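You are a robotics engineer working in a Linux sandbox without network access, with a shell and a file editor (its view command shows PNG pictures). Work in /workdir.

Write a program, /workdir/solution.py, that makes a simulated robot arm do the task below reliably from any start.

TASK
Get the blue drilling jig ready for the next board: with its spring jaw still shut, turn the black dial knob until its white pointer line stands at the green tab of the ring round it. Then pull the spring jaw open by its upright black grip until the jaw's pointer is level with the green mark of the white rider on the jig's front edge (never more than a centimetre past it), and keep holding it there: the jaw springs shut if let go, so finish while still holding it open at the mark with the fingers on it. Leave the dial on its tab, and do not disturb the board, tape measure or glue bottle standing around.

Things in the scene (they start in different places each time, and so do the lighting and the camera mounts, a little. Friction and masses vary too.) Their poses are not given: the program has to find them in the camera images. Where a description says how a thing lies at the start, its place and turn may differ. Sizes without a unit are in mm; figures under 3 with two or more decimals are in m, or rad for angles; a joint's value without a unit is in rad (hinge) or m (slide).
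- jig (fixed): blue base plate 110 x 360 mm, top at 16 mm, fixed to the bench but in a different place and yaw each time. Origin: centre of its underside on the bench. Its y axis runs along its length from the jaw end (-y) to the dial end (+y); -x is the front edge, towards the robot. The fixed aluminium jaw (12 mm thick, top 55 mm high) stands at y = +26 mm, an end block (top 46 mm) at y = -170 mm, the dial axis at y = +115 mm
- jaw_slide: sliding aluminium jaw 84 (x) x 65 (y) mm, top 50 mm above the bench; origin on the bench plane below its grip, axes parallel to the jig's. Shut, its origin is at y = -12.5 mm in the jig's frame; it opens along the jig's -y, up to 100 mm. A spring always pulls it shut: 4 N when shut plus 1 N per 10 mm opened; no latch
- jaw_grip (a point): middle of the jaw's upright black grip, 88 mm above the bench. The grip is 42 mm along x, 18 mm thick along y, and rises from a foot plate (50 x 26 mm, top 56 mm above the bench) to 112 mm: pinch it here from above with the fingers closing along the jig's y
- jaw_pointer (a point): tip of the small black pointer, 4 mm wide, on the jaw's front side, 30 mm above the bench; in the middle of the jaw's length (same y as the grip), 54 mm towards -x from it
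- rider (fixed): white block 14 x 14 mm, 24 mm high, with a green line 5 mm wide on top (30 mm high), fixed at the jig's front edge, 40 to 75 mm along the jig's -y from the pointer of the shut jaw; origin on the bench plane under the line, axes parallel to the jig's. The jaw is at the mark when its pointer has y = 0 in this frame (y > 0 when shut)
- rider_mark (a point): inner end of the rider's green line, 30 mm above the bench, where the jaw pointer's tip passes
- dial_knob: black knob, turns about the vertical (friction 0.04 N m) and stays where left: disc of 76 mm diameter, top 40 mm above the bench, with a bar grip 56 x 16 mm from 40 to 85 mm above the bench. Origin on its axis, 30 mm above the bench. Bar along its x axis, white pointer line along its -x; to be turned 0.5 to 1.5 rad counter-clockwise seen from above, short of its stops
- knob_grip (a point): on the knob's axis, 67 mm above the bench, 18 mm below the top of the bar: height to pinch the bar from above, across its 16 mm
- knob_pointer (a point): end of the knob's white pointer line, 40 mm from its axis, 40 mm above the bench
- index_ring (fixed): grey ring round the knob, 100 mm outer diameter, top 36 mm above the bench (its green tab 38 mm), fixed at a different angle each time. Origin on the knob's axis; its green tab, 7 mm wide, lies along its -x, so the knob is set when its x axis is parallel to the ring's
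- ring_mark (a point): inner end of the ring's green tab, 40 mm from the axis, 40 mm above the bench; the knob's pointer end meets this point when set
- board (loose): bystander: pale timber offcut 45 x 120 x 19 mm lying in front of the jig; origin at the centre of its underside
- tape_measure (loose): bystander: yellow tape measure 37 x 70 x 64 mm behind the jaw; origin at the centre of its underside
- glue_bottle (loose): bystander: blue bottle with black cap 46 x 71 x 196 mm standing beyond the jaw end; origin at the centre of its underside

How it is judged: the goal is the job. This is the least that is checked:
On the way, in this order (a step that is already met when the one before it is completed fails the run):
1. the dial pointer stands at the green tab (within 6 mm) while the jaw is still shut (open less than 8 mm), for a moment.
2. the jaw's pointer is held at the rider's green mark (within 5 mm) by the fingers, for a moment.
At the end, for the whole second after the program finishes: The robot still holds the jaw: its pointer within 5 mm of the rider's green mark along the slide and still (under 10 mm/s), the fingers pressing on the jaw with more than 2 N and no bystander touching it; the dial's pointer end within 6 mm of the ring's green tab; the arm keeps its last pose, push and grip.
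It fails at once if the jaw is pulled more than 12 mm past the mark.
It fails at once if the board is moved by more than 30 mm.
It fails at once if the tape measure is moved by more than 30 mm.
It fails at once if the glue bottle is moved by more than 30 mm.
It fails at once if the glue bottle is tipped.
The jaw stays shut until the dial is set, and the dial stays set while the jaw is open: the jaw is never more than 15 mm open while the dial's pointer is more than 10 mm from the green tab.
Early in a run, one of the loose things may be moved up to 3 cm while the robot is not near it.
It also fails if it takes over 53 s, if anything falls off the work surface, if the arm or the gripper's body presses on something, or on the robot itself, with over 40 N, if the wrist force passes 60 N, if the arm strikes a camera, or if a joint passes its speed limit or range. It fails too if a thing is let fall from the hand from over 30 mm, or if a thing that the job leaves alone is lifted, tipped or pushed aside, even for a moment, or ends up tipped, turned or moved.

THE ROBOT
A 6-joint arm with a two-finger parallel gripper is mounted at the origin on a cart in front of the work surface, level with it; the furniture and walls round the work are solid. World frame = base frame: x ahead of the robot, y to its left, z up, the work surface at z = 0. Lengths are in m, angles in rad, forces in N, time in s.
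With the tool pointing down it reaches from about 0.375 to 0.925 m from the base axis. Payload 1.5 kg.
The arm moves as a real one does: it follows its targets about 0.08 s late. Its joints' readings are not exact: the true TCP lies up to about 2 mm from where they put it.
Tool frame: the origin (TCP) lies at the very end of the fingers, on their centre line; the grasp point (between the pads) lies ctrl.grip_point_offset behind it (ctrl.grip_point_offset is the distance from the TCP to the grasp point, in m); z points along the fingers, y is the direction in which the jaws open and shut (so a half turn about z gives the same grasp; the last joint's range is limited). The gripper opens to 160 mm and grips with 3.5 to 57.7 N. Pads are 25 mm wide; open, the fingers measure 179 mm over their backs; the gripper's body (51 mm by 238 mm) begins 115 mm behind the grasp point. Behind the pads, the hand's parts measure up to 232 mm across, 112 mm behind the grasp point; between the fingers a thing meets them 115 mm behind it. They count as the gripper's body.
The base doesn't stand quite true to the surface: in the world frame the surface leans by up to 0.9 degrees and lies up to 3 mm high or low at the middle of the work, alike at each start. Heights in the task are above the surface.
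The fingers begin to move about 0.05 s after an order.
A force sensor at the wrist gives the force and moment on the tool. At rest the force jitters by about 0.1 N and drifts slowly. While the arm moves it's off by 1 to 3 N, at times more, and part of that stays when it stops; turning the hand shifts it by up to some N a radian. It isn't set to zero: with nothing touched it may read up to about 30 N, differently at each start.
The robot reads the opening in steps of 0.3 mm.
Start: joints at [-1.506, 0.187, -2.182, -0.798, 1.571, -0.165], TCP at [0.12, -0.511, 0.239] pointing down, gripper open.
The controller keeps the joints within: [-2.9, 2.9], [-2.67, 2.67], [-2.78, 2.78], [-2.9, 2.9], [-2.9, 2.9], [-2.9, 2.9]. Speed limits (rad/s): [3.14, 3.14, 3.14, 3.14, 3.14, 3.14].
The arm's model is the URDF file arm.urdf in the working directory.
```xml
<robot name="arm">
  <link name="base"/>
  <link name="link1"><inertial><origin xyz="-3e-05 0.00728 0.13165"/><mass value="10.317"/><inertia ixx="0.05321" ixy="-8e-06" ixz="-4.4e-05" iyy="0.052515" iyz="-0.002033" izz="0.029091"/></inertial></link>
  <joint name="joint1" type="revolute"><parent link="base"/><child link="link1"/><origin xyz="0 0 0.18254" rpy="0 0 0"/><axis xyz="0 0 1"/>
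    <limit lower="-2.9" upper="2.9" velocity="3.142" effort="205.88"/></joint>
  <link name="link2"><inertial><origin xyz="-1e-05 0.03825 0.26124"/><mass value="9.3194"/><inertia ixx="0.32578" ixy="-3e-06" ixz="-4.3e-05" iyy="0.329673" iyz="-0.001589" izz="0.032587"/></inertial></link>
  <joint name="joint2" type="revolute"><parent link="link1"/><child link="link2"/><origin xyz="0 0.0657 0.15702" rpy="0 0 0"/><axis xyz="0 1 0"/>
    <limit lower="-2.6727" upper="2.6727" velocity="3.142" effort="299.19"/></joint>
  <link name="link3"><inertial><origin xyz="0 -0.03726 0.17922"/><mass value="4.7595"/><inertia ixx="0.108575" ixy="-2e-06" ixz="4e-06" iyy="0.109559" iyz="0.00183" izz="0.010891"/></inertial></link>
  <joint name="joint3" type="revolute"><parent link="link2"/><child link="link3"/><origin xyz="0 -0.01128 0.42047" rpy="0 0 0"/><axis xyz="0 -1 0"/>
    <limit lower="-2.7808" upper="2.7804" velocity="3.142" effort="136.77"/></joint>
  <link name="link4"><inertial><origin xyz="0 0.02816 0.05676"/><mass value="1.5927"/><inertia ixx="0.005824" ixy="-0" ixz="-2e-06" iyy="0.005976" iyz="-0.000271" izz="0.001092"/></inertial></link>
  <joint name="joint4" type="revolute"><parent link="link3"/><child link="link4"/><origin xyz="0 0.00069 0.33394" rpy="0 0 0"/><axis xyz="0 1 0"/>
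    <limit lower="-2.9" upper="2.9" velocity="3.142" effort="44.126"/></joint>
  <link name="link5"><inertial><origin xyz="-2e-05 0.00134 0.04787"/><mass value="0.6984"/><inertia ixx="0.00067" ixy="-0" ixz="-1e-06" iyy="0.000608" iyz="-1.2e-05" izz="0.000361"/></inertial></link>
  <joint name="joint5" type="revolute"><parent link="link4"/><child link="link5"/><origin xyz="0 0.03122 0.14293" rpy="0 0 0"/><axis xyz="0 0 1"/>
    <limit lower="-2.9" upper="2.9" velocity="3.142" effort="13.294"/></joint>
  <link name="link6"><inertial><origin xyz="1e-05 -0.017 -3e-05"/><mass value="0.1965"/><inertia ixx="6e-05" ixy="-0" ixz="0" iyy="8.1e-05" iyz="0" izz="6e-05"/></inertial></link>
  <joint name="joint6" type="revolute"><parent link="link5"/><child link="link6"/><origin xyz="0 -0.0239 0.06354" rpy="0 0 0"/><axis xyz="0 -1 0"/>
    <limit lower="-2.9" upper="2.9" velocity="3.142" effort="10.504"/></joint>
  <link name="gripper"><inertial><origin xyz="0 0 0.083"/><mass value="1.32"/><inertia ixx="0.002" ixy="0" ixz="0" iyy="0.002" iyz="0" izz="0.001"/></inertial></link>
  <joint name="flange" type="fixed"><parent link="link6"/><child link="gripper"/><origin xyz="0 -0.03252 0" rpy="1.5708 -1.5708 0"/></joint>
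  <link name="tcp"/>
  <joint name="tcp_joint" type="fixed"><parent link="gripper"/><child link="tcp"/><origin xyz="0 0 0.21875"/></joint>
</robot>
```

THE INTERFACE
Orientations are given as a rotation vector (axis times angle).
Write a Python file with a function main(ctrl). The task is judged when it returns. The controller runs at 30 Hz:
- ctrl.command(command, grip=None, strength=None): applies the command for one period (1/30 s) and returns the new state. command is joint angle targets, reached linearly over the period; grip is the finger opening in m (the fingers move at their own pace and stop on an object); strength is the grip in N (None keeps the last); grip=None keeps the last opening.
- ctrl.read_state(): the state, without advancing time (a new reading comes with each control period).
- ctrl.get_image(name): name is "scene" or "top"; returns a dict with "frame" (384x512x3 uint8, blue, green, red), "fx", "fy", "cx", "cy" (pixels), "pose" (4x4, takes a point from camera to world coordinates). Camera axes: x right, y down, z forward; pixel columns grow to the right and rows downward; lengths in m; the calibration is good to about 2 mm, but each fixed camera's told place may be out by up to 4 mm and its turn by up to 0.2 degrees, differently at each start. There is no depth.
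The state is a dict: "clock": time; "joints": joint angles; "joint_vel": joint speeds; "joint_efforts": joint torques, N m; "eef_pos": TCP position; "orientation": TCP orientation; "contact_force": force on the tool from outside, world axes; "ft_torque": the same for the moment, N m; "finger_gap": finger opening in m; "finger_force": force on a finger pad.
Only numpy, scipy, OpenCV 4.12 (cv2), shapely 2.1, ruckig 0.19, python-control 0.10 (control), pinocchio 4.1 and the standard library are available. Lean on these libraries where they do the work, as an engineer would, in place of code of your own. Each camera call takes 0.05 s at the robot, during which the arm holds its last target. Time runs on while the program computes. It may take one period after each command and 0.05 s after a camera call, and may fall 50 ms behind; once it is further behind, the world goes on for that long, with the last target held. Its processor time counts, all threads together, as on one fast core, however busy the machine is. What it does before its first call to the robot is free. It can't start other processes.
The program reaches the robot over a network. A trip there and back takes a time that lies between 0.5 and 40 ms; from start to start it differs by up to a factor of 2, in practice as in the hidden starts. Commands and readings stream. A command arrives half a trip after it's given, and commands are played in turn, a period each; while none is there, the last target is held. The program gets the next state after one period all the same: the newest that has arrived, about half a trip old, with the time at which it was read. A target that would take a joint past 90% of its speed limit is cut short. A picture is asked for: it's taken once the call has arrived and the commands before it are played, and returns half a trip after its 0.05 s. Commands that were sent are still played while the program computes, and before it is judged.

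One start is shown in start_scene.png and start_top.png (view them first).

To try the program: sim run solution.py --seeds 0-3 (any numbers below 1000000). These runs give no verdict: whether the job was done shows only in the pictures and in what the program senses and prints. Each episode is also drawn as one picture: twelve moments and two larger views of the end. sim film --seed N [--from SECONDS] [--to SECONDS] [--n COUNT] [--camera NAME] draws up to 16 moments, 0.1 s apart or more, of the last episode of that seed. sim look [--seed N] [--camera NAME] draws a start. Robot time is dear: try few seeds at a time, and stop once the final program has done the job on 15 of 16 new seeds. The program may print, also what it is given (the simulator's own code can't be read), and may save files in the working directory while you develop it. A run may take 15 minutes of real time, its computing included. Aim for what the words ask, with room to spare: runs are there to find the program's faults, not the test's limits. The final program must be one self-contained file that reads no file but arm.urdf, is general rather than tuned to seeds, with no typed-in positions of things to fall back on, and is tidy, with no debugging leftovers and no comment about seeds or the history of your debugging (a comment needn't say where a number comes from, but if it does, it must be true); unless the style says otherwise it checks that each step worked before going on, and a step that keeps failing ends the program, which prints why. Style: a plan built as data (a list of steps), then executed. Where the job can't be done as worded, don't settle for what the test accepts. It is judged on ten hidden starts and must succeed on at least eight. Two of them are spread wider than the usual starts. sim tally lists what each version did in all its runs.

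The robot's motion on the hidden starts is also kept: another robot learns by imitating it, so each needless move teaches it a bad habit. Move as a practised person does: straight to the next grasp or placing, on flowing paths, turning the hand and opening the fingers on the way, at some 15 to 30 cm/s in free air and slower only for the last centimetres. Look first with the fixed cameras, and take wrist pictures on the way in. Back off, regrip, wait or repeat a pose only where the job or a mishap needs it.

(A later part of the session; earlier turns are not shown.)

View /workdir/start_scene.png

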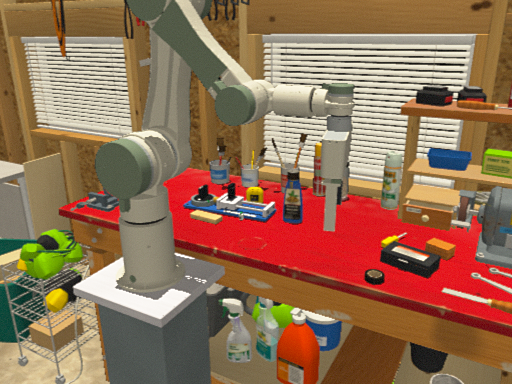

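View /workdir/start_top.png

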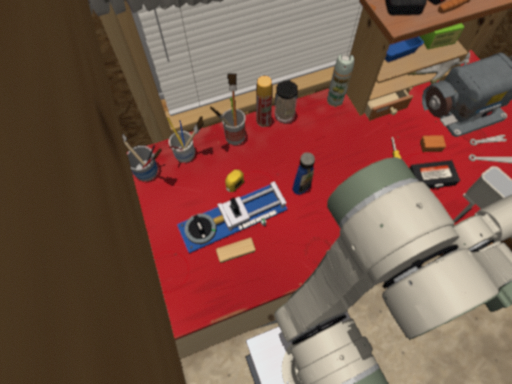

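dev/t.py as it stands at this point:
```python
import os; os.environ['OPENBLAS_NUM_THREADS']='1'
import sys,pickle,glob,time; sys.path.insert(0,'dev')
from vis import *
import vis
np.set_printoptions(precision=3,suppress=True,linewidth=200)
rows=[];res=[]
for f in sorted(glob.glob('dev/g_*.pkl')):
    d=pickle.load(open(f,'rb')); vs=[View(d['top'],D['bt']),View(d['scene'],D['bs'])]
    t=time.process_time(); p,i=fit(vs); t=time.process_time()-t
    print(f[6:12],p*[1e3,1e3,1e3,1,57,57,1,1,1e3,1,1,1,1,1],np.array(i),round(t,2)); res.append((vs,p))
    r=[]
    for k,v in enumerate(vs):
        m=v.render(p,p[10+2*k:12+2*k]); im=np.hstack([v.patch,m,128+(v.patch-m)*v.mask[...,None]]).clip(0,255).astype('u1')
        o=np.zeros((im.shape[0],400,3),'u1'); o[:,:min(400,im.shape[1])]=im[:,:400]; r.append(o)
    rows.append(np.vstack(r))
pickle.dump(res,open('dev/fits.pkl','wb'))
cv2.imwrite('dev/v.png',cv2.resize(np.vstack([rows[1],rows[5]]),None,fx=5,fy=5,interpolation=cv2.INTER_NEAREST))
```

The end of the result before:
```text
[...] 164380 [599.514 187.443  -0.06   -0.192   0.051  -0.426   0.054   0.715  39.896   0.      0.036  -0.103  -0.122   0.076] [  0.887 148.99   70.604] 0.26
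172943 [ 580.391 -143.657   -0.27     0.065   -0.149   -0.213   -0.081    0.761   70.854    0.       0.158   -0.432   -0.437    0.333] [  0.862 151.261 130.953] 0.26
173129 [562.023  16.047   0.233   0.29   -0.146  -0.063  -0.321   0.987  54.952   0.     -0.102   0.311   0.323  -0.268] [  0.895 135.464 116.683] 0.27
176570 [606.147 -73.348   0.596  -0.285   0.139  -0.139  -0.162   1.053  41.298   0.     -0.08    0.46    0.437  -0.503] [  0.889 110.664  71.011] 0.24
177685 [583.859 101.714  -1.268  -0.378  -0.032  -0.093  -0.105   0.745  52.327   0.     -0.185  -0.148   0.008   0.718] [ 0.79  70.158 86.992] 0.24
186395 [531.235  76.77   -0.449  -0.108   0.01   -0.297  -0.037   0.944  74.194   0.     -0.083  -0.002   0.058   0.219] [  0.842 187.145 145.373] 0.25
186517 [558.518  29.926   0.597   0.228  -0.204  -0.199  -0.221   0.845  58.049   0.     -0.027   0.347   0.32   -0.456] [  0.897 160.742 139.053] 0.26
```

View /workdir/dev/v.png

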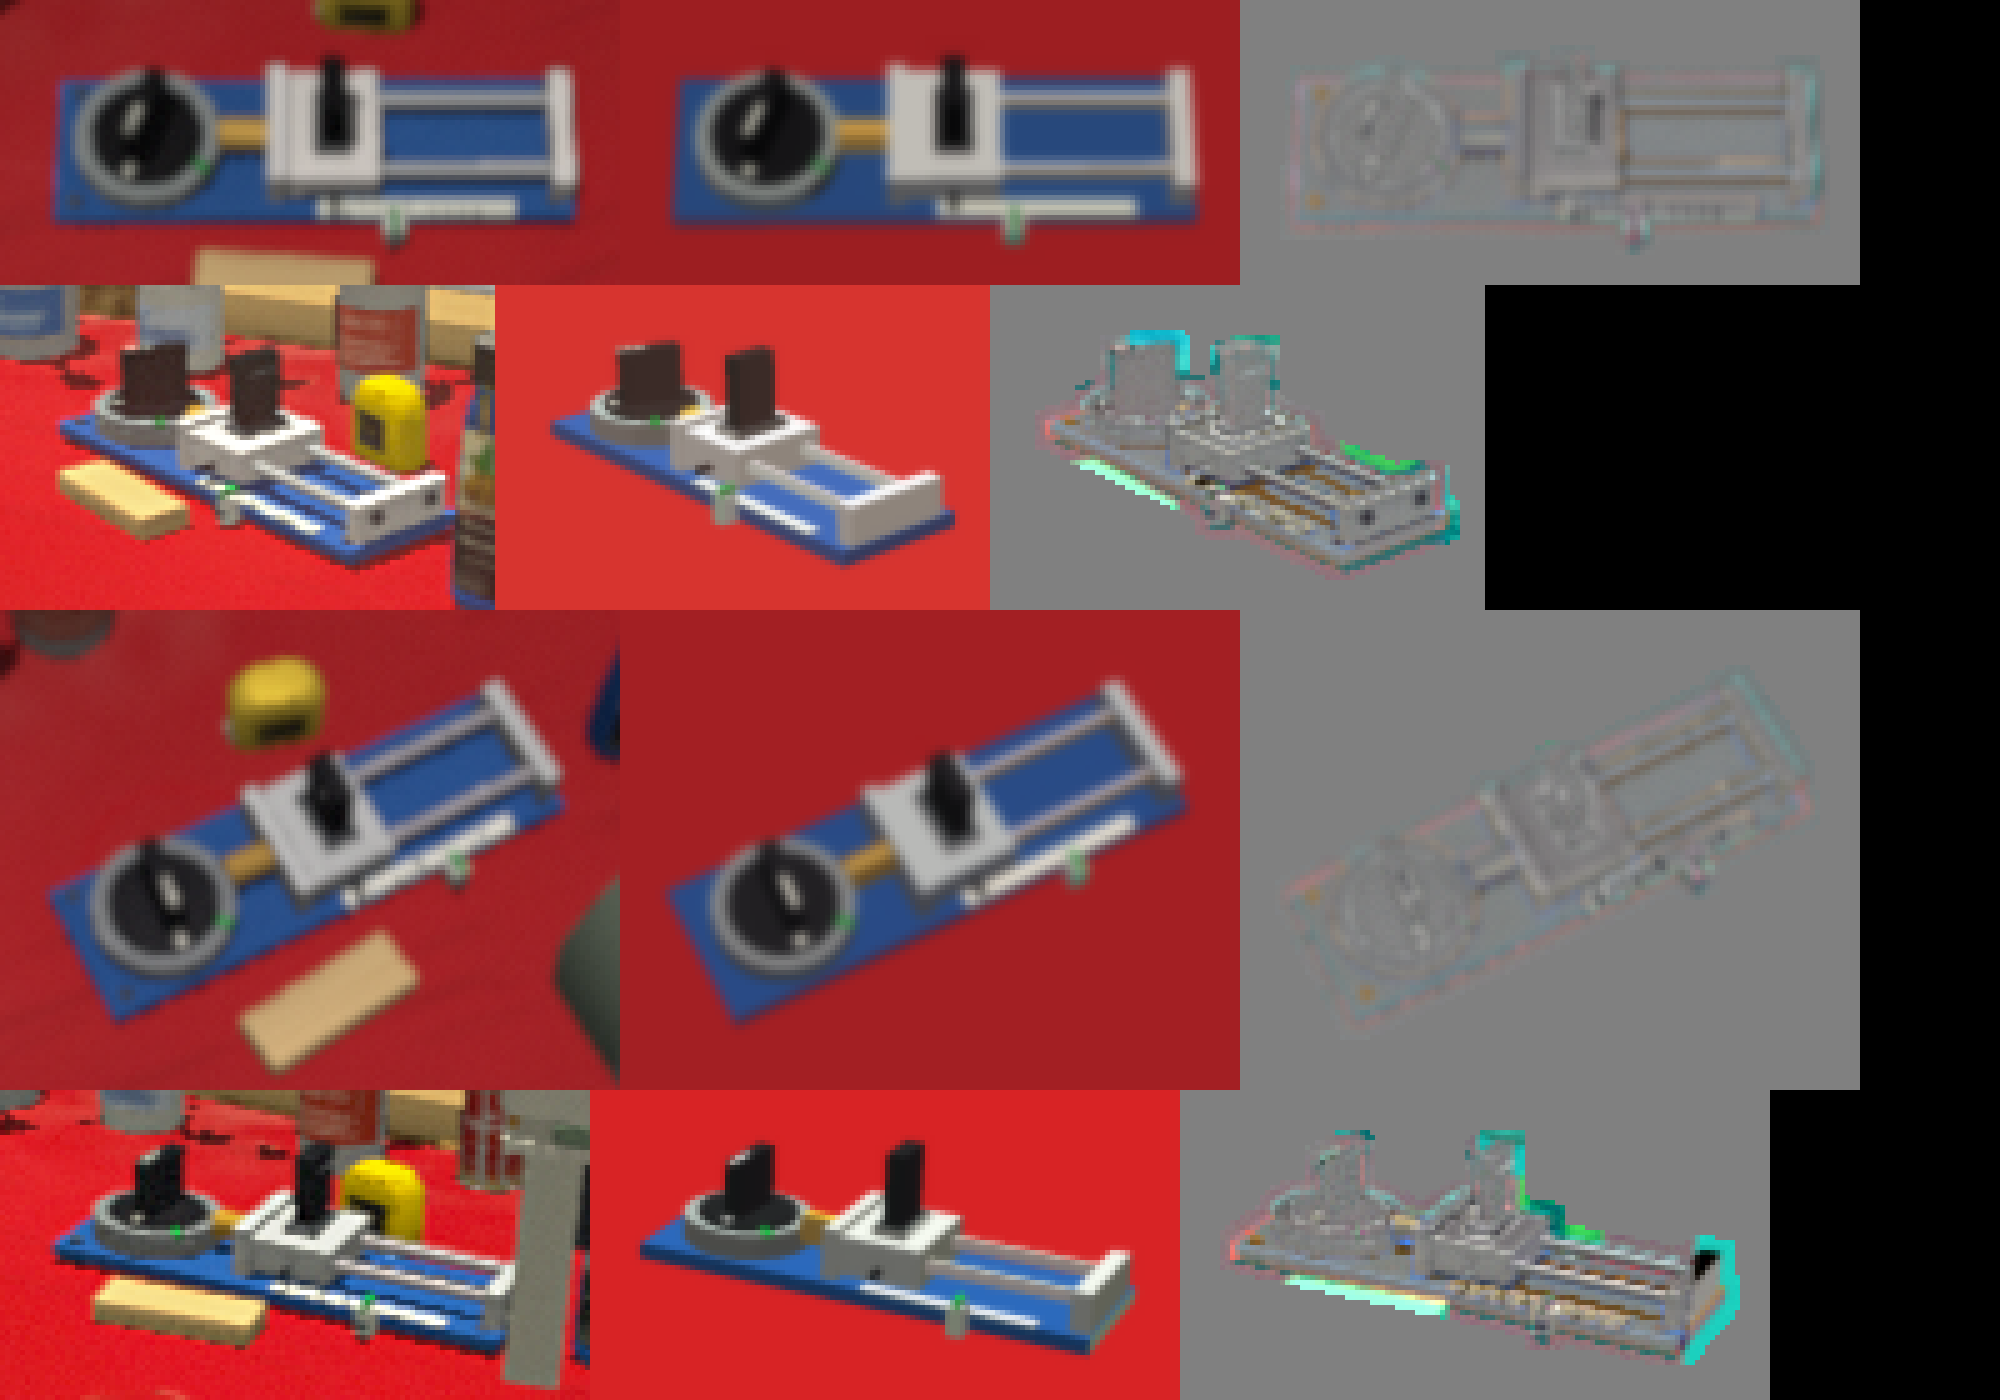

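```bash
cd /workdir; cat > solution.py <<'E'
"""Set the drilling jig's dial to its green tab, then pull the spring jaw to the rider and hold it.

The jig is found by fitting a rendered model of it to both fixed cameras. The plan is a list of
steps built from that fit. The wrist force centres the hand on each handle, which takes out what
error the cameras leave, so the turn and the pull only depend on measures taken within the jig.
"""
from collections import deque
from dataclasses import dataclass

import cv2
import numpy as np
import pinocchio as pin
import ruckig
from scipy.interpolate import BSpline
from scipy.optimize import least_squares
from scipy.spatial.transform import Rotation

cv2.setNumThreads(1)

MM = 1e-3
PERIOD = 1 / 30
UP = np.array([0.0, 0.0, 1.0])

# The jig, in its own frame.
DIAL_Y = 115 * MM
JAW_SHUT_Y = -12.5 * MM
KNOB_GRIP = np.array([0, DIAL_Y, 67 * MM])
JAW_GRIP = np.array([0, JAW_SHUT_Y, 92 * MM])  # a little high: the palm stays above the bottle
KNOB_TOP, KNOB_WIDTH = 85 * MM, 16 * MM
JAW_TOP, JAW_WIDTH = 112 * MM, 18 * MM
BOTTLE_TOP = 196 * MM


class StepFailed(Exception):
    """A step's check showed that it did not work."""


def rot_z(angle):
    c, s = np.cos(angle), np.sin(angle)
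    return np.array([[c, -s, 0], [s, c, 0], [0, 0, 1]])


# ------------------------------------------------------------------ the jig's drawn model

# Rough colours (blue, green, red). Each has one shade per facing, refitted in every picture.
COLOURS = {"bench": (40, 35, 180), "blue": (150, 85, 45), "metal": (190, 190, 190),
           "rod": (170, 170, 170), "black": (30, 30, 35), "foot": (55, 55, 60),
           "grey": (130, 130, 130), "brass": (60, 150, 200), "white": (215, 215, 215),
           "line": (215, 215, 215), "green": (70, 190, 50)}
FACINGS = np.array([[0, 0, 1], [-1, 0, 0], [1, 0, 0], [0, -1, 0], [0, 1, 0]])
PALETTE = np.array([np.multiply(colour, 1.0 if facing[2] else 0.75)
                    for colour in COLOURS.values() for facing in FACINGS])


def prism(colour, end_a, end_b):
    """Faces (corners, outward normal, shade) of the convex solid between two outlines in mm."""
    n = len(end_a)
    corners = np.vstack([end_a, end_b]) * MM
    sides = [[i, (i + 1) % n, (i + 1) % n + n, i + n] for i in range(n)]
    faces = []
    for face in [corners[:n], corners[n:]] + [corners[side] for side in sides]:
        normal = np.cross(face[1] - face[0], face[2] - face[1])
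        normal *= np.sign(normal @ (face[0] - corners.mean(0))) / np.linalg.norm(normal)
        shade = len(FACINGS) * list(COLOURS).index(colour) + int(np.argmax(FACINGS @ normal))
        faces.append((face, normal, shade))
    return faces


def box(colour, x, y, z):
    outline = [(x[0], y[0]), (x[1], y[0]), (x[1], y[1]), (x[0], y[1])]
    return prism(colour, *[[(*corner, height) for corner in outline] for height in z])


def disc(colour, radius, z):
    turn = np.linspace(0, 2 * np.pi, 20, endpoint=False)
    return prism(colour, *[[(radius * np.cos(a), radius * np.sin(a), height) for a in turn]
                           for height in z])


def rod(colour, x, y, z, radius):
    turn = np.linspace(0, 2 * np.pi, 6, endpoint=False)
    return prism(colour, *[[(x + radius * np.cos(a), end, z + radius * np.sin(a)) for a in turn]
                           for end in y])


class Part:
    """Solids that move together, in the order in which they are painted."""

    def __init__(self, *solids):
        faces, normals, self.shades = zip(*[face for solid in solids for face in solid])
        self.corners = np.vstack(faces)
        ends = np.cumsum([len(face) for face in faces])
        self.spans = [slice(end - len(face), end) for face, end in zip(faces, ends)]
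        self.normals = np.array(normals)
        self.offsets = np.array([normal @ face[0] for face, normal in zip(faces, normals)])


# Sizes are the task's, or fitted to pictures where it gives none or the part is rounded.
PLATE = Part(box("blue", (-55, 55), (-180, 180), (5, 16)),
             box("white", (-53.5, -40.5), (-138.5, -2), (16, 16.6)))
RING = Part(disc("grey", 50.2, (17, 36)))
RING_TAB = Part(box("green", (-50.5, -38.5), (-3.5, 3.5), (36, 38)))
DIAL_KNOB = Part(disc("black", 38.2, (36, 40)), box("line", (-36, -28), (-3.5, 3.5), (40, 40.5)),
                 box("black", (-25, 25), (-7, 7), (40, 85)),
                 box("line", (-28, -3), (-2.5, 2.5), (85, 85.5)))
STUB = Part(rod("brass", 0, (32, 66), 34.5, 12.5))
FIXED_JAW = Part(box("metal", (-45, 45), (20, 32), (16, 55)))
SLIDING_JAW = Part(box("metal", (-42, 42), (-32.5, 32.5), (20, 50)),
                   box("black", (-54, -42), (-2, 2), (27, 31)),
                   box("foot", (-25, 25), (-13, 13), (50, 56)),
                   box("black", (-18, 18), (-7, 7), (56, 112)))
END_BLOCK = Part(box("metal", (-45, 45), (-177, -162), (16, 46)))
RIDER_BLOCK = Part(box("white", (-68.5, -54.5), (-6.5, 6.5), (2, 24)),
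                   box("green", (-66, -53), (-2.5, 2.5), (24, 30)))
RODS = Part(rod("rod", 27, (-162, 20), 35, 5.2), rod("rod", -27, (-162, 20), 35, 5.2))
ROD_ENDS = Part(rod("rod", 27, (-129.5, -32.5), 35, 5.2), rod("rod", -27, (-129.5, -32.5), 35, 5.2))

# The jig's state vector: its pose, the knob's and the tab's angles on it, and the rider's and
# the jaw's distances from shut.
X, Y, Z, YAW, ROLL, PITCH, KNOB, TAB, RIDER, OPENING = range(10)
NUDGE = np.array([MM, MM, MM, 0.007, 0.007, 0.014, 0.04, 0.03, MM, MM])  # about 0.3 px each


def jig_rotation(jig):
    return Rotation.from_rotvec([jig[ROLL], jig[PITCH], 0]).as_matrix() @ rot_z(jig[YAW])


def to_world(jig, points):
    return points @ jig_rotation(jig).T + jig[:3]


def painting_order(jig, eye_y):
    """(part, y, turn) from back to front, for an eye above and in front of the jig."""
    jaw_y = JAW_SHUT_Y - jig[OPENING]
    slabs = [(0.065, 0.165, [(RING, DIAL_Y, 0), (DIAL_KNOB, DIAL_Y, jig[KNOB]),
                             (RING_TAB, DIAL_Y, jig[TAB])]),
             (0.032, 0.065, [(STUB, 0, 0)]),
             (0.020, 0.032, [(FIXED_JAW, 0, 0)]),
             (jaw_y + 0.0325, 0.020, [(RODS, 0, 0)]),
             (jaw_y - 0.0325, jaw_y + 0.0325, [(SLIDING_JAW, jaw_y, 0)]),
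             (-0.162, jaw_y - 0.0325, [(ROD_ENDS, jaw_y, 0)]),
             (-0.177, -0.162, [(END_BLOCK, 0, 0)])]
    slabs.sort(key=lambda slab: -max(slab[0] - eye_y, eye_y - slab[1]))
    return ([(PLATE, 0, 0)] + [item for slab in slabs for item in slab[2]]
            + [(RIDER_BLOCK, JAW_SHUT_Y - jig[RIDER], 0)])
E
python - <<'E'
import re
s=open('/workdir/solution.py').read()
# rods: built per drawing from a unit-length part, stretched along y
s=s.replace('''RODS = Part(rod("rod", 27, (-162, 20), 35, 5.2), rod("rod", -27, (-162, 20), 35, 5.2))
ROD_ENDS = Part(rod("rod", 27, (-129.5, -32.5), 35, 5.2), rod("rod", -27, (-129.5, -32.5), 35, 5.2))
''','''RODS = Part(rod("rod", 27, (-162, 20), 35, 5.2), rod("rod", -27, (-162, 20), 35, 5.2))
''')
i=s.index('def painting_order')
s=s[:i]+'''def painting_order(jig, eye_y):
    """(part, y, turn, limits in y) from back to front, for an eye above and in front of the jig."""
    jaw_y = JAW_SHUT_Y - jig[OPENING]
    jaw_back, jaw_face = jaw_y - 0.0325, jaw_y + 0.0325
    along = [(RING, DIAL_Y, 0, (0.064, 0.166)),
             (DIAL_KNOB, DIAL_Y, jig[KNOB], (0.064, 0.166)),
             (RING_TAB, DIAL_Y, jig[TAB], (0.064, 0.166)),
             (STUB, 0, 0, (0.032, 0.064)),
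             (FIXED_JAW, 0, 0, (0.020, 0.032)),
             (RODS, 0, 0, (jaw_face, 0.020)),
             (SLIDING_JAW, jaw_y, 0, (jaw_back, jaw_face)),
             (RODS, 0, 0, (-0.162, jaw_back)),
             (END_BLOCK, 0, 0, (-0.177, -0.162))]
    along.sort(key=lambda item: -max(item[3][0] - eye_y, eye_y - item[3][1]))
    whole = (-0.180, 0.180)
    return [(PLATE, 0, 0, whole), *along, (RIDER_BLOCK, JAW_SHUT_Y - jig[RIDER], 0, whole)]


# ------------------------------------------------------------------ fitting it to pictures

LENS_BLUR = {"top": 1.0, "scene": 0.5}  # px
SUPERSAMPLE = 4
COLOUR_NOISE = 20.0
LEAN_WEIGHT = 10 / 0.004 ** 2  # holds the fitted lean near level


class View:
    """One camera's picture, and the model as that camera would see it."""

    def __init__(self, ctrl, name, shots=1):
        images = [ctrl.get_image(name) for _ in range(shots)]
        image = images[0]
        self.frame = np.mean([i["frame"] for i in images], axis=0, dtype=np.float32)
        lens = np.array([[image["fx"], 0, image["cx"]], [0, image["fy"], image["cy"]], [0, 0, 1]])
        self.eye = image["pose"][:3, 3]
        self.projection = lens @ image["pose"][:3, :3].T
        self.blur = LENS_BLUR[name]
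        self.shift = np.zeros(2)  # px by which the camera's calibration is out at the jig
        self.palette = PALETTE
        self.corner = self.size = self.mask = self.target = None
        self.softening = 0.0

    def project(self, points):
        rays = (points - self.eye) @ self.projection.T
        return rays[..., :2] / rays[..., 2:] + self.shift

    def frame_jig(self, jig, margin=8):
        """Restrict drawing and comparing to the window round the jig."""
        hull = [(x, y, z) for x in (-0.07, 0.055) for y in (-0.18, 0.18) for z in (0, 0.055)]
        hull += [(0, JAW_SHUT_Y, JAW_TOP), (0, DIAL_Y, KNOB_TOP)]
        pixels = self.project(to_world(jig, np.array(hull)))
        self.corner = np.maximum(pixels.min(0).astype(int) - margin, 0)
        far = np.minimum(pixels.max(0).astype(int) + margin, self.frame.shape[1::-1])
        self.size = tuple(far - self.corner)
        if min(self.size) <= 2 * margin:
            raise StepFailed("the jig is outside a camera's view")

    def paint(self, jig, colours):
        rotation = jig_rotation(jig)
        eye = rotation.T @ (self.eye - jig[:3])
        width, height = np.multiply(self.size, SUPERSAMPLE)
        canvas = np.empty((height, width, len(colours[0])), np.uint8)
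        cv2.rectangle(canvas, (0, 0), (width, height), colours[0], cv2.FILLED)
        for part, y, turn, limits in painting_order(jig, eye[1]):
            spin, origin = rot_z(turn), np.array([0, y, 0])
            corners = part.corners @ spin.T + origin
            corners[:, 1] = np.clip(corners[:, 1], *limits)
            pixels = self.project(corners @ rotation.T + jig[:3]) - self.corner
            sixteenths = np.rint(((pixels + 0.5) * SUPERSAMPLE - 0.5) * 16).astype(np.int32)
            for i in np.flatnonzero(part.normals @ (spin.T @ (eye - origin)) > part.offsets):
                cv2.fillConvexPoly(canvas, sixteenths[part.spans[i]], colours[part.shades[i]],
                                   cv2.LINE_8, 4)
        return canvas

    def smooth(self, picture):
        return cv2.GaussianBlur(picture.astype(np.float32), (0, 0),
                                np.hypot(self.blur, self.softening))

    def render(self, jig):
        canvas = self.paint(jig, self.palette.tolist())
        return self.smooth(cv2.resize(canvas, self.size, interpolation=cv2.INTER_AREA))

    def match_colours(self, jig, softening):
        """Choose the pixels to compare, blurred by `softening` px, and fit the shades to them."""
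        self.softening = softening
        (left, top), (width, height), shades = self.corner, self.size, len(PALETTE)
        labels = self.paint(jig, [(i,) for i in range(shades)])[..., 0]
        rows, columns = np.ogrid[:height * SUPERSAMPLE, :width * SUPERSAMPLE]
        pixel = rows // SUPERSAMPLE * width + columns // SUPERSAMPLE
        cover = np.bincount((pixel * shades + labels).ravel(), minlength=height * width * shades)
        cover = cover.reshape(height, width, shades) / SUPERSAMPLE ** 2
        rim = np.ones((5 + 2 * softening,) * 2, np.uint8)
        self.mask = cv2.dilate((cover[..., 0] < 1).astype(np.uint8), rim) > 0
        window = self.frame[top:top + height, left:left + width]
        if softening:
            window = cv2.GaussianBlur(window, (0, 0), softening)
        self.target = window[self.mask]
        cover = self.smooth(cover)[self.mask]
        ridge = 0.1 + 5 * softening
        for _ in range(3):
            weighted = cover.T * inlier_weights((cover @ self.palette - self.target) / COLOUR_NOISE)
            self.palette = np.linalg.solve(weighted @ cover + ridge * np.eye(shades),
                                           weighted @ self.target + ridge * PALETTE).clip(0, 255)

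    def residuals(self, jig):
        return (self.render(jig)[self.mask] - self.target) / COLOUR_NOISE

    def shift_slopes(self, jig):
        """Change of the residuals per px of shift, along the rows and down the columns."""
        slopes = np.gradient(self.render(jig), axis=(1, 0))
        return np.stack([-slope[self.mask].ravel() / COLOUR_NOISE for slope in slopes], axis=1)

    def greenness(self, points):
        pixels = self.project(points).astype(np.float32)
        blue, green, red = cv2.remap(self.frame, pixels[None], None, cv2.INTER_LINEAR)[0].T
        return np.maximum(green - np.maximum(blue, red), 0)


def inlier_weights(residuals):
    """Cauchy weights per pixel: shadows and things in front of the jig count for little."""
    return 1 / (1 + np.mean(residuals ** 2, axis=1))


def refine(views, jig, free, softening=0, rounds=4):
    """Reweighted Gauss-Newton on the entries `free` of `jig` and on each view's shift."""
    jig, n = jig.copy(), len(free)
    jacobians = []
    for k, view in enumerate(views):
        view.match_colours(jig, softening)
        jacobian = np.zeros((view.target.size, n + 2 * len(views)))
        for i, nudge in enumerate(np.diag(NUDGE)[free]):
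            jacobian[:, i] = (view.residuals(jig + nudge) - view.residuals(jig - nudge)).ravel() / 2
        jacobian[:, n + 2 * k:n + 2 * k + 2] = view.shift_slopes(jig)
        jacobians.append(jacobian)
    jacobian = np.vstack(jacobians)
    level = np.r_[np.isin(free, (ROLL, PITCH)) * LEAN_WEIGHT * NUDGE[free] ** 2,
                  np.zeros(2 * len(views))]
    for _ in range(rounds):
        residuals = np.vstack([view.residuals(jig) for view in views])
        weighted = jacobian.T * np.repeat(inlier_weights(residuals), 3)
        gradient = weighted @ residuals.ravel()
        gradient[:n] += level[:n] * jig[free] / NUDGE[free]
        step = np.linalg.solve(weighted @ jacobian + np.diag(level + 0.01), -gradient)
        jig[free] += step[:n] * NUDGE[free]
        for view, shift in zip(views, step[n:].reshape(-1, 2)):
            view.shift = view.shift + shift
    return jig


def scan(views, jig, entry, values):
    """The value for one entry of `jig` that suits the pictures best."""
    def misfit(value):
        trial = jig.copy()
        trial[entry] = value
        return -sum(np.log(inlier_weights(view.residuals(trial))).sum() for view in views)
    return min(values, key=misfit)


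def triangulate(views, jig):
    """Move the jig, near the bench, to where the cameras need the least shift to see it so."""
    seen = [view.project(jig[:3]) for view in views]

    def errors(place):
        misses = [view.project(place) - view.shift - pixel for view, pixel in zip(views, seen)]
        return np.r_[np.ravel(misses), place[Z] / (3 * MM)]

    place = least_squares(errors, jig[:3]).x
    for view, pixel in zip(views, seen):
        view.shift = view.shift + pixel - view.project(place)
    return np.r_[place, jig[3:]]


def search_bench(view):
    """Rough place and yaw of the jig, by template matching on a map of the bench within reach."""
    cell, height, half = 5 * MM, 25 * MM, 40
    near, far = np.array([0.25, -0.6]), np.array([1.0, 0.6])

    def blue_and_white_map(picture, corner, origin, size):
        plane = np.array([[cell, 0, origin[0]], [0, cell, origin[1]], [0, 0, height]])
        crop = np.array([[1, 0, -corner[0]], [0, 1, -corner[1]], [0, 0, 1]])
        warp = crop @ view.projection @ (plane - np.outer(view.eye, UP))
        blue, green, red = cv2.split(cv2.warpPerspective(
            picture, warp, size, flags=cv2.INTER_LINEAR | cv2.WARP_INVERSE_MAP,
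            borderMode=cv2.BORDER_REPLICATE))
        return cv2.merge([2 * np.maximum(blue - np.maximum(red, green), 0),
                          np.minimum(np.minimum(blue, green), red)])

    bench = blue_and_white_map(view.frame, (0, 0), near, tuple(((far - near) / cell).astype(int)))
    found = []
    for yaw in np.radians(np.arange(-84, 85, 6)):
        jig = np.zeros(len(NUDGE))
        jig[:2], jig[YAW] = (near + far) / 2, yaw
        view.frame_jig(jig)
        template = blue_and_white_map(view.render(jig), view.corner, jig[:2] - half * cell,
                                      (2 * half + 1,) * 2)
        dx, dy = (np.abs(rot_z(yaw)[:2, :2]) @ (0.065, 0.185) / cell).astype(int)
        template = template[half - dy:half + dy + 1, half - dx:half + dx + 1]
        _, score, _, at = cv2.minMaxLoc(cv2.matchTemplate(bench, template, cv2.TM_CCOEFF_NORMED))
        jig[:2] = near + np.add(at, (dx, dy)) * cell
        found.append((score, jig))
    score, jig = max(found, key=lambda item: item[0])
    if score < 0.45:
        raise StepFailed(f"the jig was not found (best match {score:.2f})")
    return jig


def greenest(views, jig, values, points, name):
    """The one of `values` whose point on the jig looks greenest."""
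    green = sum(view.greenness(to_world(jig, points)) for view in views)
    if green.max() < 20:
        raise StepFailed(f"the {name} is not to be seen")
    return values[green.argmax()]


def locate_jig(ctrl):
    """The jig's full state from both cameras."""
    views = [View(ctrl, "top"), View(ctrl, "scene")]
    jig = search_bench(views[0])
    for view in views:
        view.frame_jig(jig)
    for softening in (2, 1):
        jig = refine(views, jig, [YAW], softening, rounds=6)
    angles = np.arange(-np.pi, np.pi, 0.02)
    ring = [(-0.045 * np.cos(a), DIAL_Y - 0.045 * np.sin(a), 0.038) for a in angles]
    jig[TAB] = greenest(views, jig, angles, np.array(ring), "ring's green tab")
    distances = np.arange(30, 90, 0.5) * MM
    edge = [(-0.060, JAW_SHUT_Y - d, 0.029) for d in distances]
    jig[RIDER] = greenest(views, jig, distances, np.array(edge), "rider's green mark")
    jig[KNOB] = scan(views, jig, KNOB, jig[TAB] - np.arange(0, 2.1, 0.15))
    for _ in range(2):
        jig = refine(views, triangulate(views, jig), [YAW, ROLL, PITCH, KNOB, TAB, RIDER])
    return triangulate(views, jig)


def measure(ctrl, jig, entry, candidates):
    """One moving part's state from the scene camera, which the working arm leaves a view."""
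    views, jig = [View(ctrl, "scene")], jig.copy()
    views[0].frame_jig(jig)
    refine(views, jig, [], softening=1)
    jig[entry] = scan(views, jig, entry, candidates)
    return refine(views, jig, [entry], rounds=6)[entry]


# ------------------------------------------------------------------ the arm

ARM_LAG = 0.12           # s from sending a target to reading it back as reached
TRIM_GAIN = 3.0          # 1/s, at which the joints' standing error is taken out
GIVE = 0.6 * MM          # m/s per N, while the hand yields to a handle
FORCE_DEADBAND = 0.5
FORCE_LIMIT = 35.0
BUMP_LIMIT = 15.0
TURN_RATE = 1.8          # rad/s, at most, in free air
OPEN_GAP = 46 * MM
GRIP_STRENGTH = 25.0


def timing(distance, speed, acceleration):
    """Jerk-limited progress from 0 to `distance`, one value per period."""
    request = ruckig.InputParameter(1)
    request.target_position = [distance]
    request.max_velocity, request.max_acceleration = [speed], [acceleration]
    request.max_jerk = [5 * acceleration]
    motion = ruckig.Trajectory(1)
    ruckig.Ruckig(1).calculate(request, motion)
    times = np.arange(PERIOD, motion.duration + PERIOD, PERIOD)
    return np.array([motion.at_time(min(t, motion.duration))[0][0] for t in times])


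class Arm:
    """The hand, pointing down, steered by its grasp point `place` and the `yaw` of its x axis."""

    def __init__(self, ctrl, model):
        self.ctrl, self.model, self.data = ctrl, model, model.createData()
        self.tcp = model.getFrameId("tcp")
        self.state = ctrl.read_state()
        self.joints = np.array(self.state["joints"])
        self.sent = deque([(self.state["clock"], self.joints)], maxlen=15)
        self.trim = np.zeros(6)
        self.forces = deque([self.state["contact_force"]], maxlen=3)
        self.force_zero = self.forces[0]
        self.gap = None
        self.place, self.yaw = self.measured(near_yaw=0.0)
        self.lean = pin.exp3(np.array(self.state["orientation"])) @ self.upright().T

    def upright(self):
        return rot_z(self.yaw) @ np.diag([1.0, -1.0, -1.0])

    def measured(self, near_yaw):
        """Grasp point and yaw by the joints' readings."""
        rotation = pin.exp3(np.array(self.state["orientation"]))
        x_axis = rot_z(-near_yaw) @ rotation[:, 0]
        return (self.state["eef_pos"] - self.ctrl.grip_point_offset * rotation[:, 2],
                near_yaw + np.arctan2(x_axis[1], x_axis[0]))

    @property
    def force(self):
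        return self.state["contact_force"] - self.force_zero

    def tare(self):
        self.force_zero = np.mean(self.forces, axis=0)

    def solve_joints(self):
        rotation = self.lean @ self.upright()
        goal = pin.SE3(rotation, self.place + self.ctrl.grip_point_offset * rotation[:, 2])
        joints = self.joints
        for _ in range(10):
            pin.framesForwardKinematics(self.model, self.data, joints)
            error = pin.log6(self.data.oMf[self.tcp].actInv(goal)).vector
            if np.linalg.norm(error) < 1e-6 and np.all(np.abs(joints) < self.model.upperPositionLimit - 0.03):
                return joints
            jacobian = pin.computeFrameJacobian(self.model, self.data, joints, self.tcp)
            joints = joints + np.linalg.solve(jacobian, error)
        raise StepFailed("the hand's target is out of reach")

    def tick(self, force_limit=FORCE_LIMIT, trim=False):
        """Send the present target for one period. The start's lean fades out on the way."""
        self.lean = pin.exp3(0.93 * pin.log3(self.lean))
        self.joints = self.solve_joints()
        self.state = self.ctrl.command(self.joints + self.trim, self.gap, GRIP_STRENGTH)
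        self.sent.append((self.state["clock"], self.joints))
        self.forces.append(self.state["contact_force"])
        if np.linalg.norm(np.median(self.forces, axis=0) - self.force_zero) > force_limit:
            raise StepFailed(f"the hand met a force of over {force_limit:.0f} N")

    def give_way(self, axes):
        """Yield for one period to the force along the given unit vectors; returns that force."""
        along = axes @ self.force
        excess = along - np.clip(along, -FORCE_DEADBAND, FORCE_DEADBAND)
        self.place = self.place + GIVE * PERIOD * excess @ axes
        return np.linalg.norm(along)
'''
open('/workdir/solution.py','w').write(s)
E
cat > dev/probe.py <<'E'
import sys,pickle; sys.path.insert(0,'/workdir')
from solution import *
def main(ctrl):
    model=pin.buildModelFromUrdf('arm.urdf'); log=[]; ims={}
    jig=locate_jig(ctrl); print(jig, ctrl.read_state()['clock'])
    a=Arm(ctrl,model)
    def tick(tag):
        a.tick(); log.append((tag,a.place.copy(),a.yaw,a.joints,dict(a.state),a.measured(a.yaw)))
    def go(tag,pts,yaw,v,w=(0,1)):
        c=np.array([a.place,*pts]); k=min(3,len(c)-1); P=BSpline(np.r_[[0]*k,np.linspace(0,1,len(c)-k+1),[1]*k],c,k)(np.linspace(0,1,400))
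        s=np.r_[0,np.cumsum(np.linalg.norm(np.diff(P,axis=0),axis=1))]; y0=a.yaw
        for d in timing(s[-1],v,.6):
            a.place=np.array([np.interp(d,s,P[:,i]) for i in range(3)]); u=np.clip((d/s[-1]-w[0])/(w[1]-w[0]),0,1); a.yaw=y0+(yaw-y0)*u*u*(3-2*u); tick(tag)
    try:
        for _ in range(8): tick('idle')
        K=to_world(jig,KNOB_GRIP); J=to_world(jig,JAW_GRIP); at=lambda p,z:np.r_[p[:2],z]
        m=(a.place+K)/2; m=at(m/np.linalg.norm(m[:2])*.5,.27)
        a.gap=OPEN_GAP
        go('go',[m,at(K+(m-K)*.2,.26),at(K,.17),at(K,.12),K],jig[YAW]+jig[KNOB],.28,(0,.8))
        for _ in range(12): tick('settle')
        a.tare(); a.gap=0.
        for _ in range(40): a.give_way(rot_z(a.yaw).T[1:2]); tick('pinch')
        y0=a.yaw
        for d in timing(jig[TAB]-jig[KNOB],1.,2.5): a.yaw=y0+d; a.give_way(np.eye(3)[:2]); tick('turn')
        for _ in range(12): a.give_way(np.eye(3)[:2]); tick('hold')
        a.gap=OPEN_GAP
        for _ in range(10): tick('open')
        go('hop',[at(a.place,.11),at(a.place,.17),at(J,.17),at(J,.135),J],jig[YAW],.16,(.15,.85))
        for _ in range(10): tick('settle')
        ims['dial']={n:ctrl.get_image(n) for n in('top','scene')}
        print('knob',measure(ctrl,np.r_[jig[:KNOB],jig[TAB],jig[TAB:]],KNOB,jig[TAB]+np.arange(-.6,.61,.1)),jig[TAB])
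        a.tare(); a.gap=0.
        for _ in range(36): a.give_way(rot_z(a.yaw).T[1:2]); tick('pinch')
        p0=a.place.copy(); ax=-jig_rotation(jig)[:,1]
        for d in timing(jig[RIDER],.1,.3): a.place=p0+ax*d; tick('pull')
        for _ in range(15): tick('end')
        ims['jaw']={n:ctrl.get_image(n) for n in('top','scene')}
        j=jig.copy(); j[KNOB]=j[TAB]; j[OPENING]=j[RIDER]
        print('jaw',measure(ctrl,j,OPENING,j[RIDER]+np.arange(-.02,.021,.004)),j[RIDER])
    finally:
        pickle.dump((log,ims,jig),open('dev/probe.pkl','wb'))
E
cat > dev/t2.py <<'E'
import os; os.environ['OPENBLAS_NUM_THREADS']='1'
import sys,pickle,glob,time; sys.path.insert(0,'.')
from solution import *
np.set_printoptions(precision=3,suppress=True,linewidth=200)
class C:
    def __init__(s,d,i): s.d=d; s.i=i
    def get_image(s,n): return s.d[n][s.i]
for f in sorted(glob.glob('dev/g_*.pkl')):
    d=pickle.load(open(f,'rb')); t=time.process_time(); p=locate_jig(C(d,0)); t=time.process_time()-t
    sc=np.array([1e3,1e3,1e3,1,57,57,1,1,1e3,1e3]); q=locate_jig(C(d,1)); one=[]
    for n in('top','scene'):
        v=[View(C(d,0),n)]; v[0].frame_jig(p); r=refine(v,p,[YAW],1); r=refine(v,refine(v,r,[YAW,KNOB,TAB,RIDER]),[YAW,KNOB,TAB,RIDER]); one.append(((r-p)*sc)[[YAW,KNOB,TAB,RIDER]])
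    print(f[6:12],(p*sc)[:9],round(t,2),'rep',((q-p)*sc)[6:9],*one)
E
python dev/t2.py
```

```text
000_92 [547.534  96.778  -0.641   0.358   0.085  -0.289  -0.044   0.88   73.77 ] 0.35 rep [-0.003 -0.002  0.021] [-0.001 -0.007 -0.002  0.443] [-0.     0.025  0.    -0.35 ]
001_92 [604.61  -52.622  -0.82   -0.39    0.252  -0.491  -0.378   0.991  41.904] 0.28 rep [ 0.002 -0.002 -0.18 ] [-0.001  0.004  0.014  0.321] [ 0.002 -0.061 -0.002 -1.28 ]
159880 [571.193 -54.45    0.578  -0.099   0.064  -0.394   0.083   0.825  69.925] 0.29 rep [-0.001 -0.    -0.101] [-0.001 -0.002  0.019  0.728] [ 0.    -0.002 -0.001 -0.908]
163785 [583.068   8.728  -0.888  -0.366   0.131  -0.447   0.085   0.844  39.972] 0.26 rep [0.002 0.    0.138] [ 0.001 -0.002  0.022  0.516] [-0.002 -0.003  0.    -1.464]
164380 [599.554 187.501  -0.035  -0.192   0.089  -0.45    0.068   0.714  39.682] 0.28 rep [-0.001 -0.002  0.053] [-0.001 -0.014  0.004  0.39 ] [ 0.002  0.023  0.001 -1.417]
172943 [ 580.463 -143.587   -0.258    0.065   -0.14    -0.257   -0.074    0.762   70.972] 0.34 rep [-0.    -0.002 -0.038] [ 0.    -0.015  0.004  0.363] [-0.001  0.013  0.005 -0.49 ]
173129 [562.091  16.171   0.297   0.291  -0.041  -0.152  -0.311   0.986  54.985] 0.31 rep [0.002 0.002 0.061] [-0.     0.004  0.015  0.287] [ 0.003 -0.015 -0.003 -0.224]
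176570 [606.154 -73.243   0.63   -0.284   0.187  -0.183  -0.16    1.054  41.065] 0.29 rep [-0.004  0.002  0.01 ] [-0.     0.004  0.007  0.953] [-0.001 -0.022 -0.011 -1.395]
177685 [583.901 101.79   -1.231  -0.378  -0.012  -0.156  -0.107   0.752  52.193] 0.28 rep [0.    0.024 0.054] [-0.    -0.001  0.001 -0.098] [-0.003 -0.025  0.009  0.337]
186395 [531.29   76.796  -0.4    -0.108   0.031  -0.369  -0.01    0.943  74.338] 0.35 rep [0.    0.    0.069] [-0.    -0.011  0.02   0.535] [ 0.001  0.005 -0.001 -0.867]
186517 [558.49   29.973   0.613   0.228  -0.222  -0.201  -0.199   0.839  57.984] 0.32 rep [-0.001  0.003 -0.153] [-0.001 -0.004  0.005  0.652] [ 0.004 -0.02   0.001 -0.325]
```

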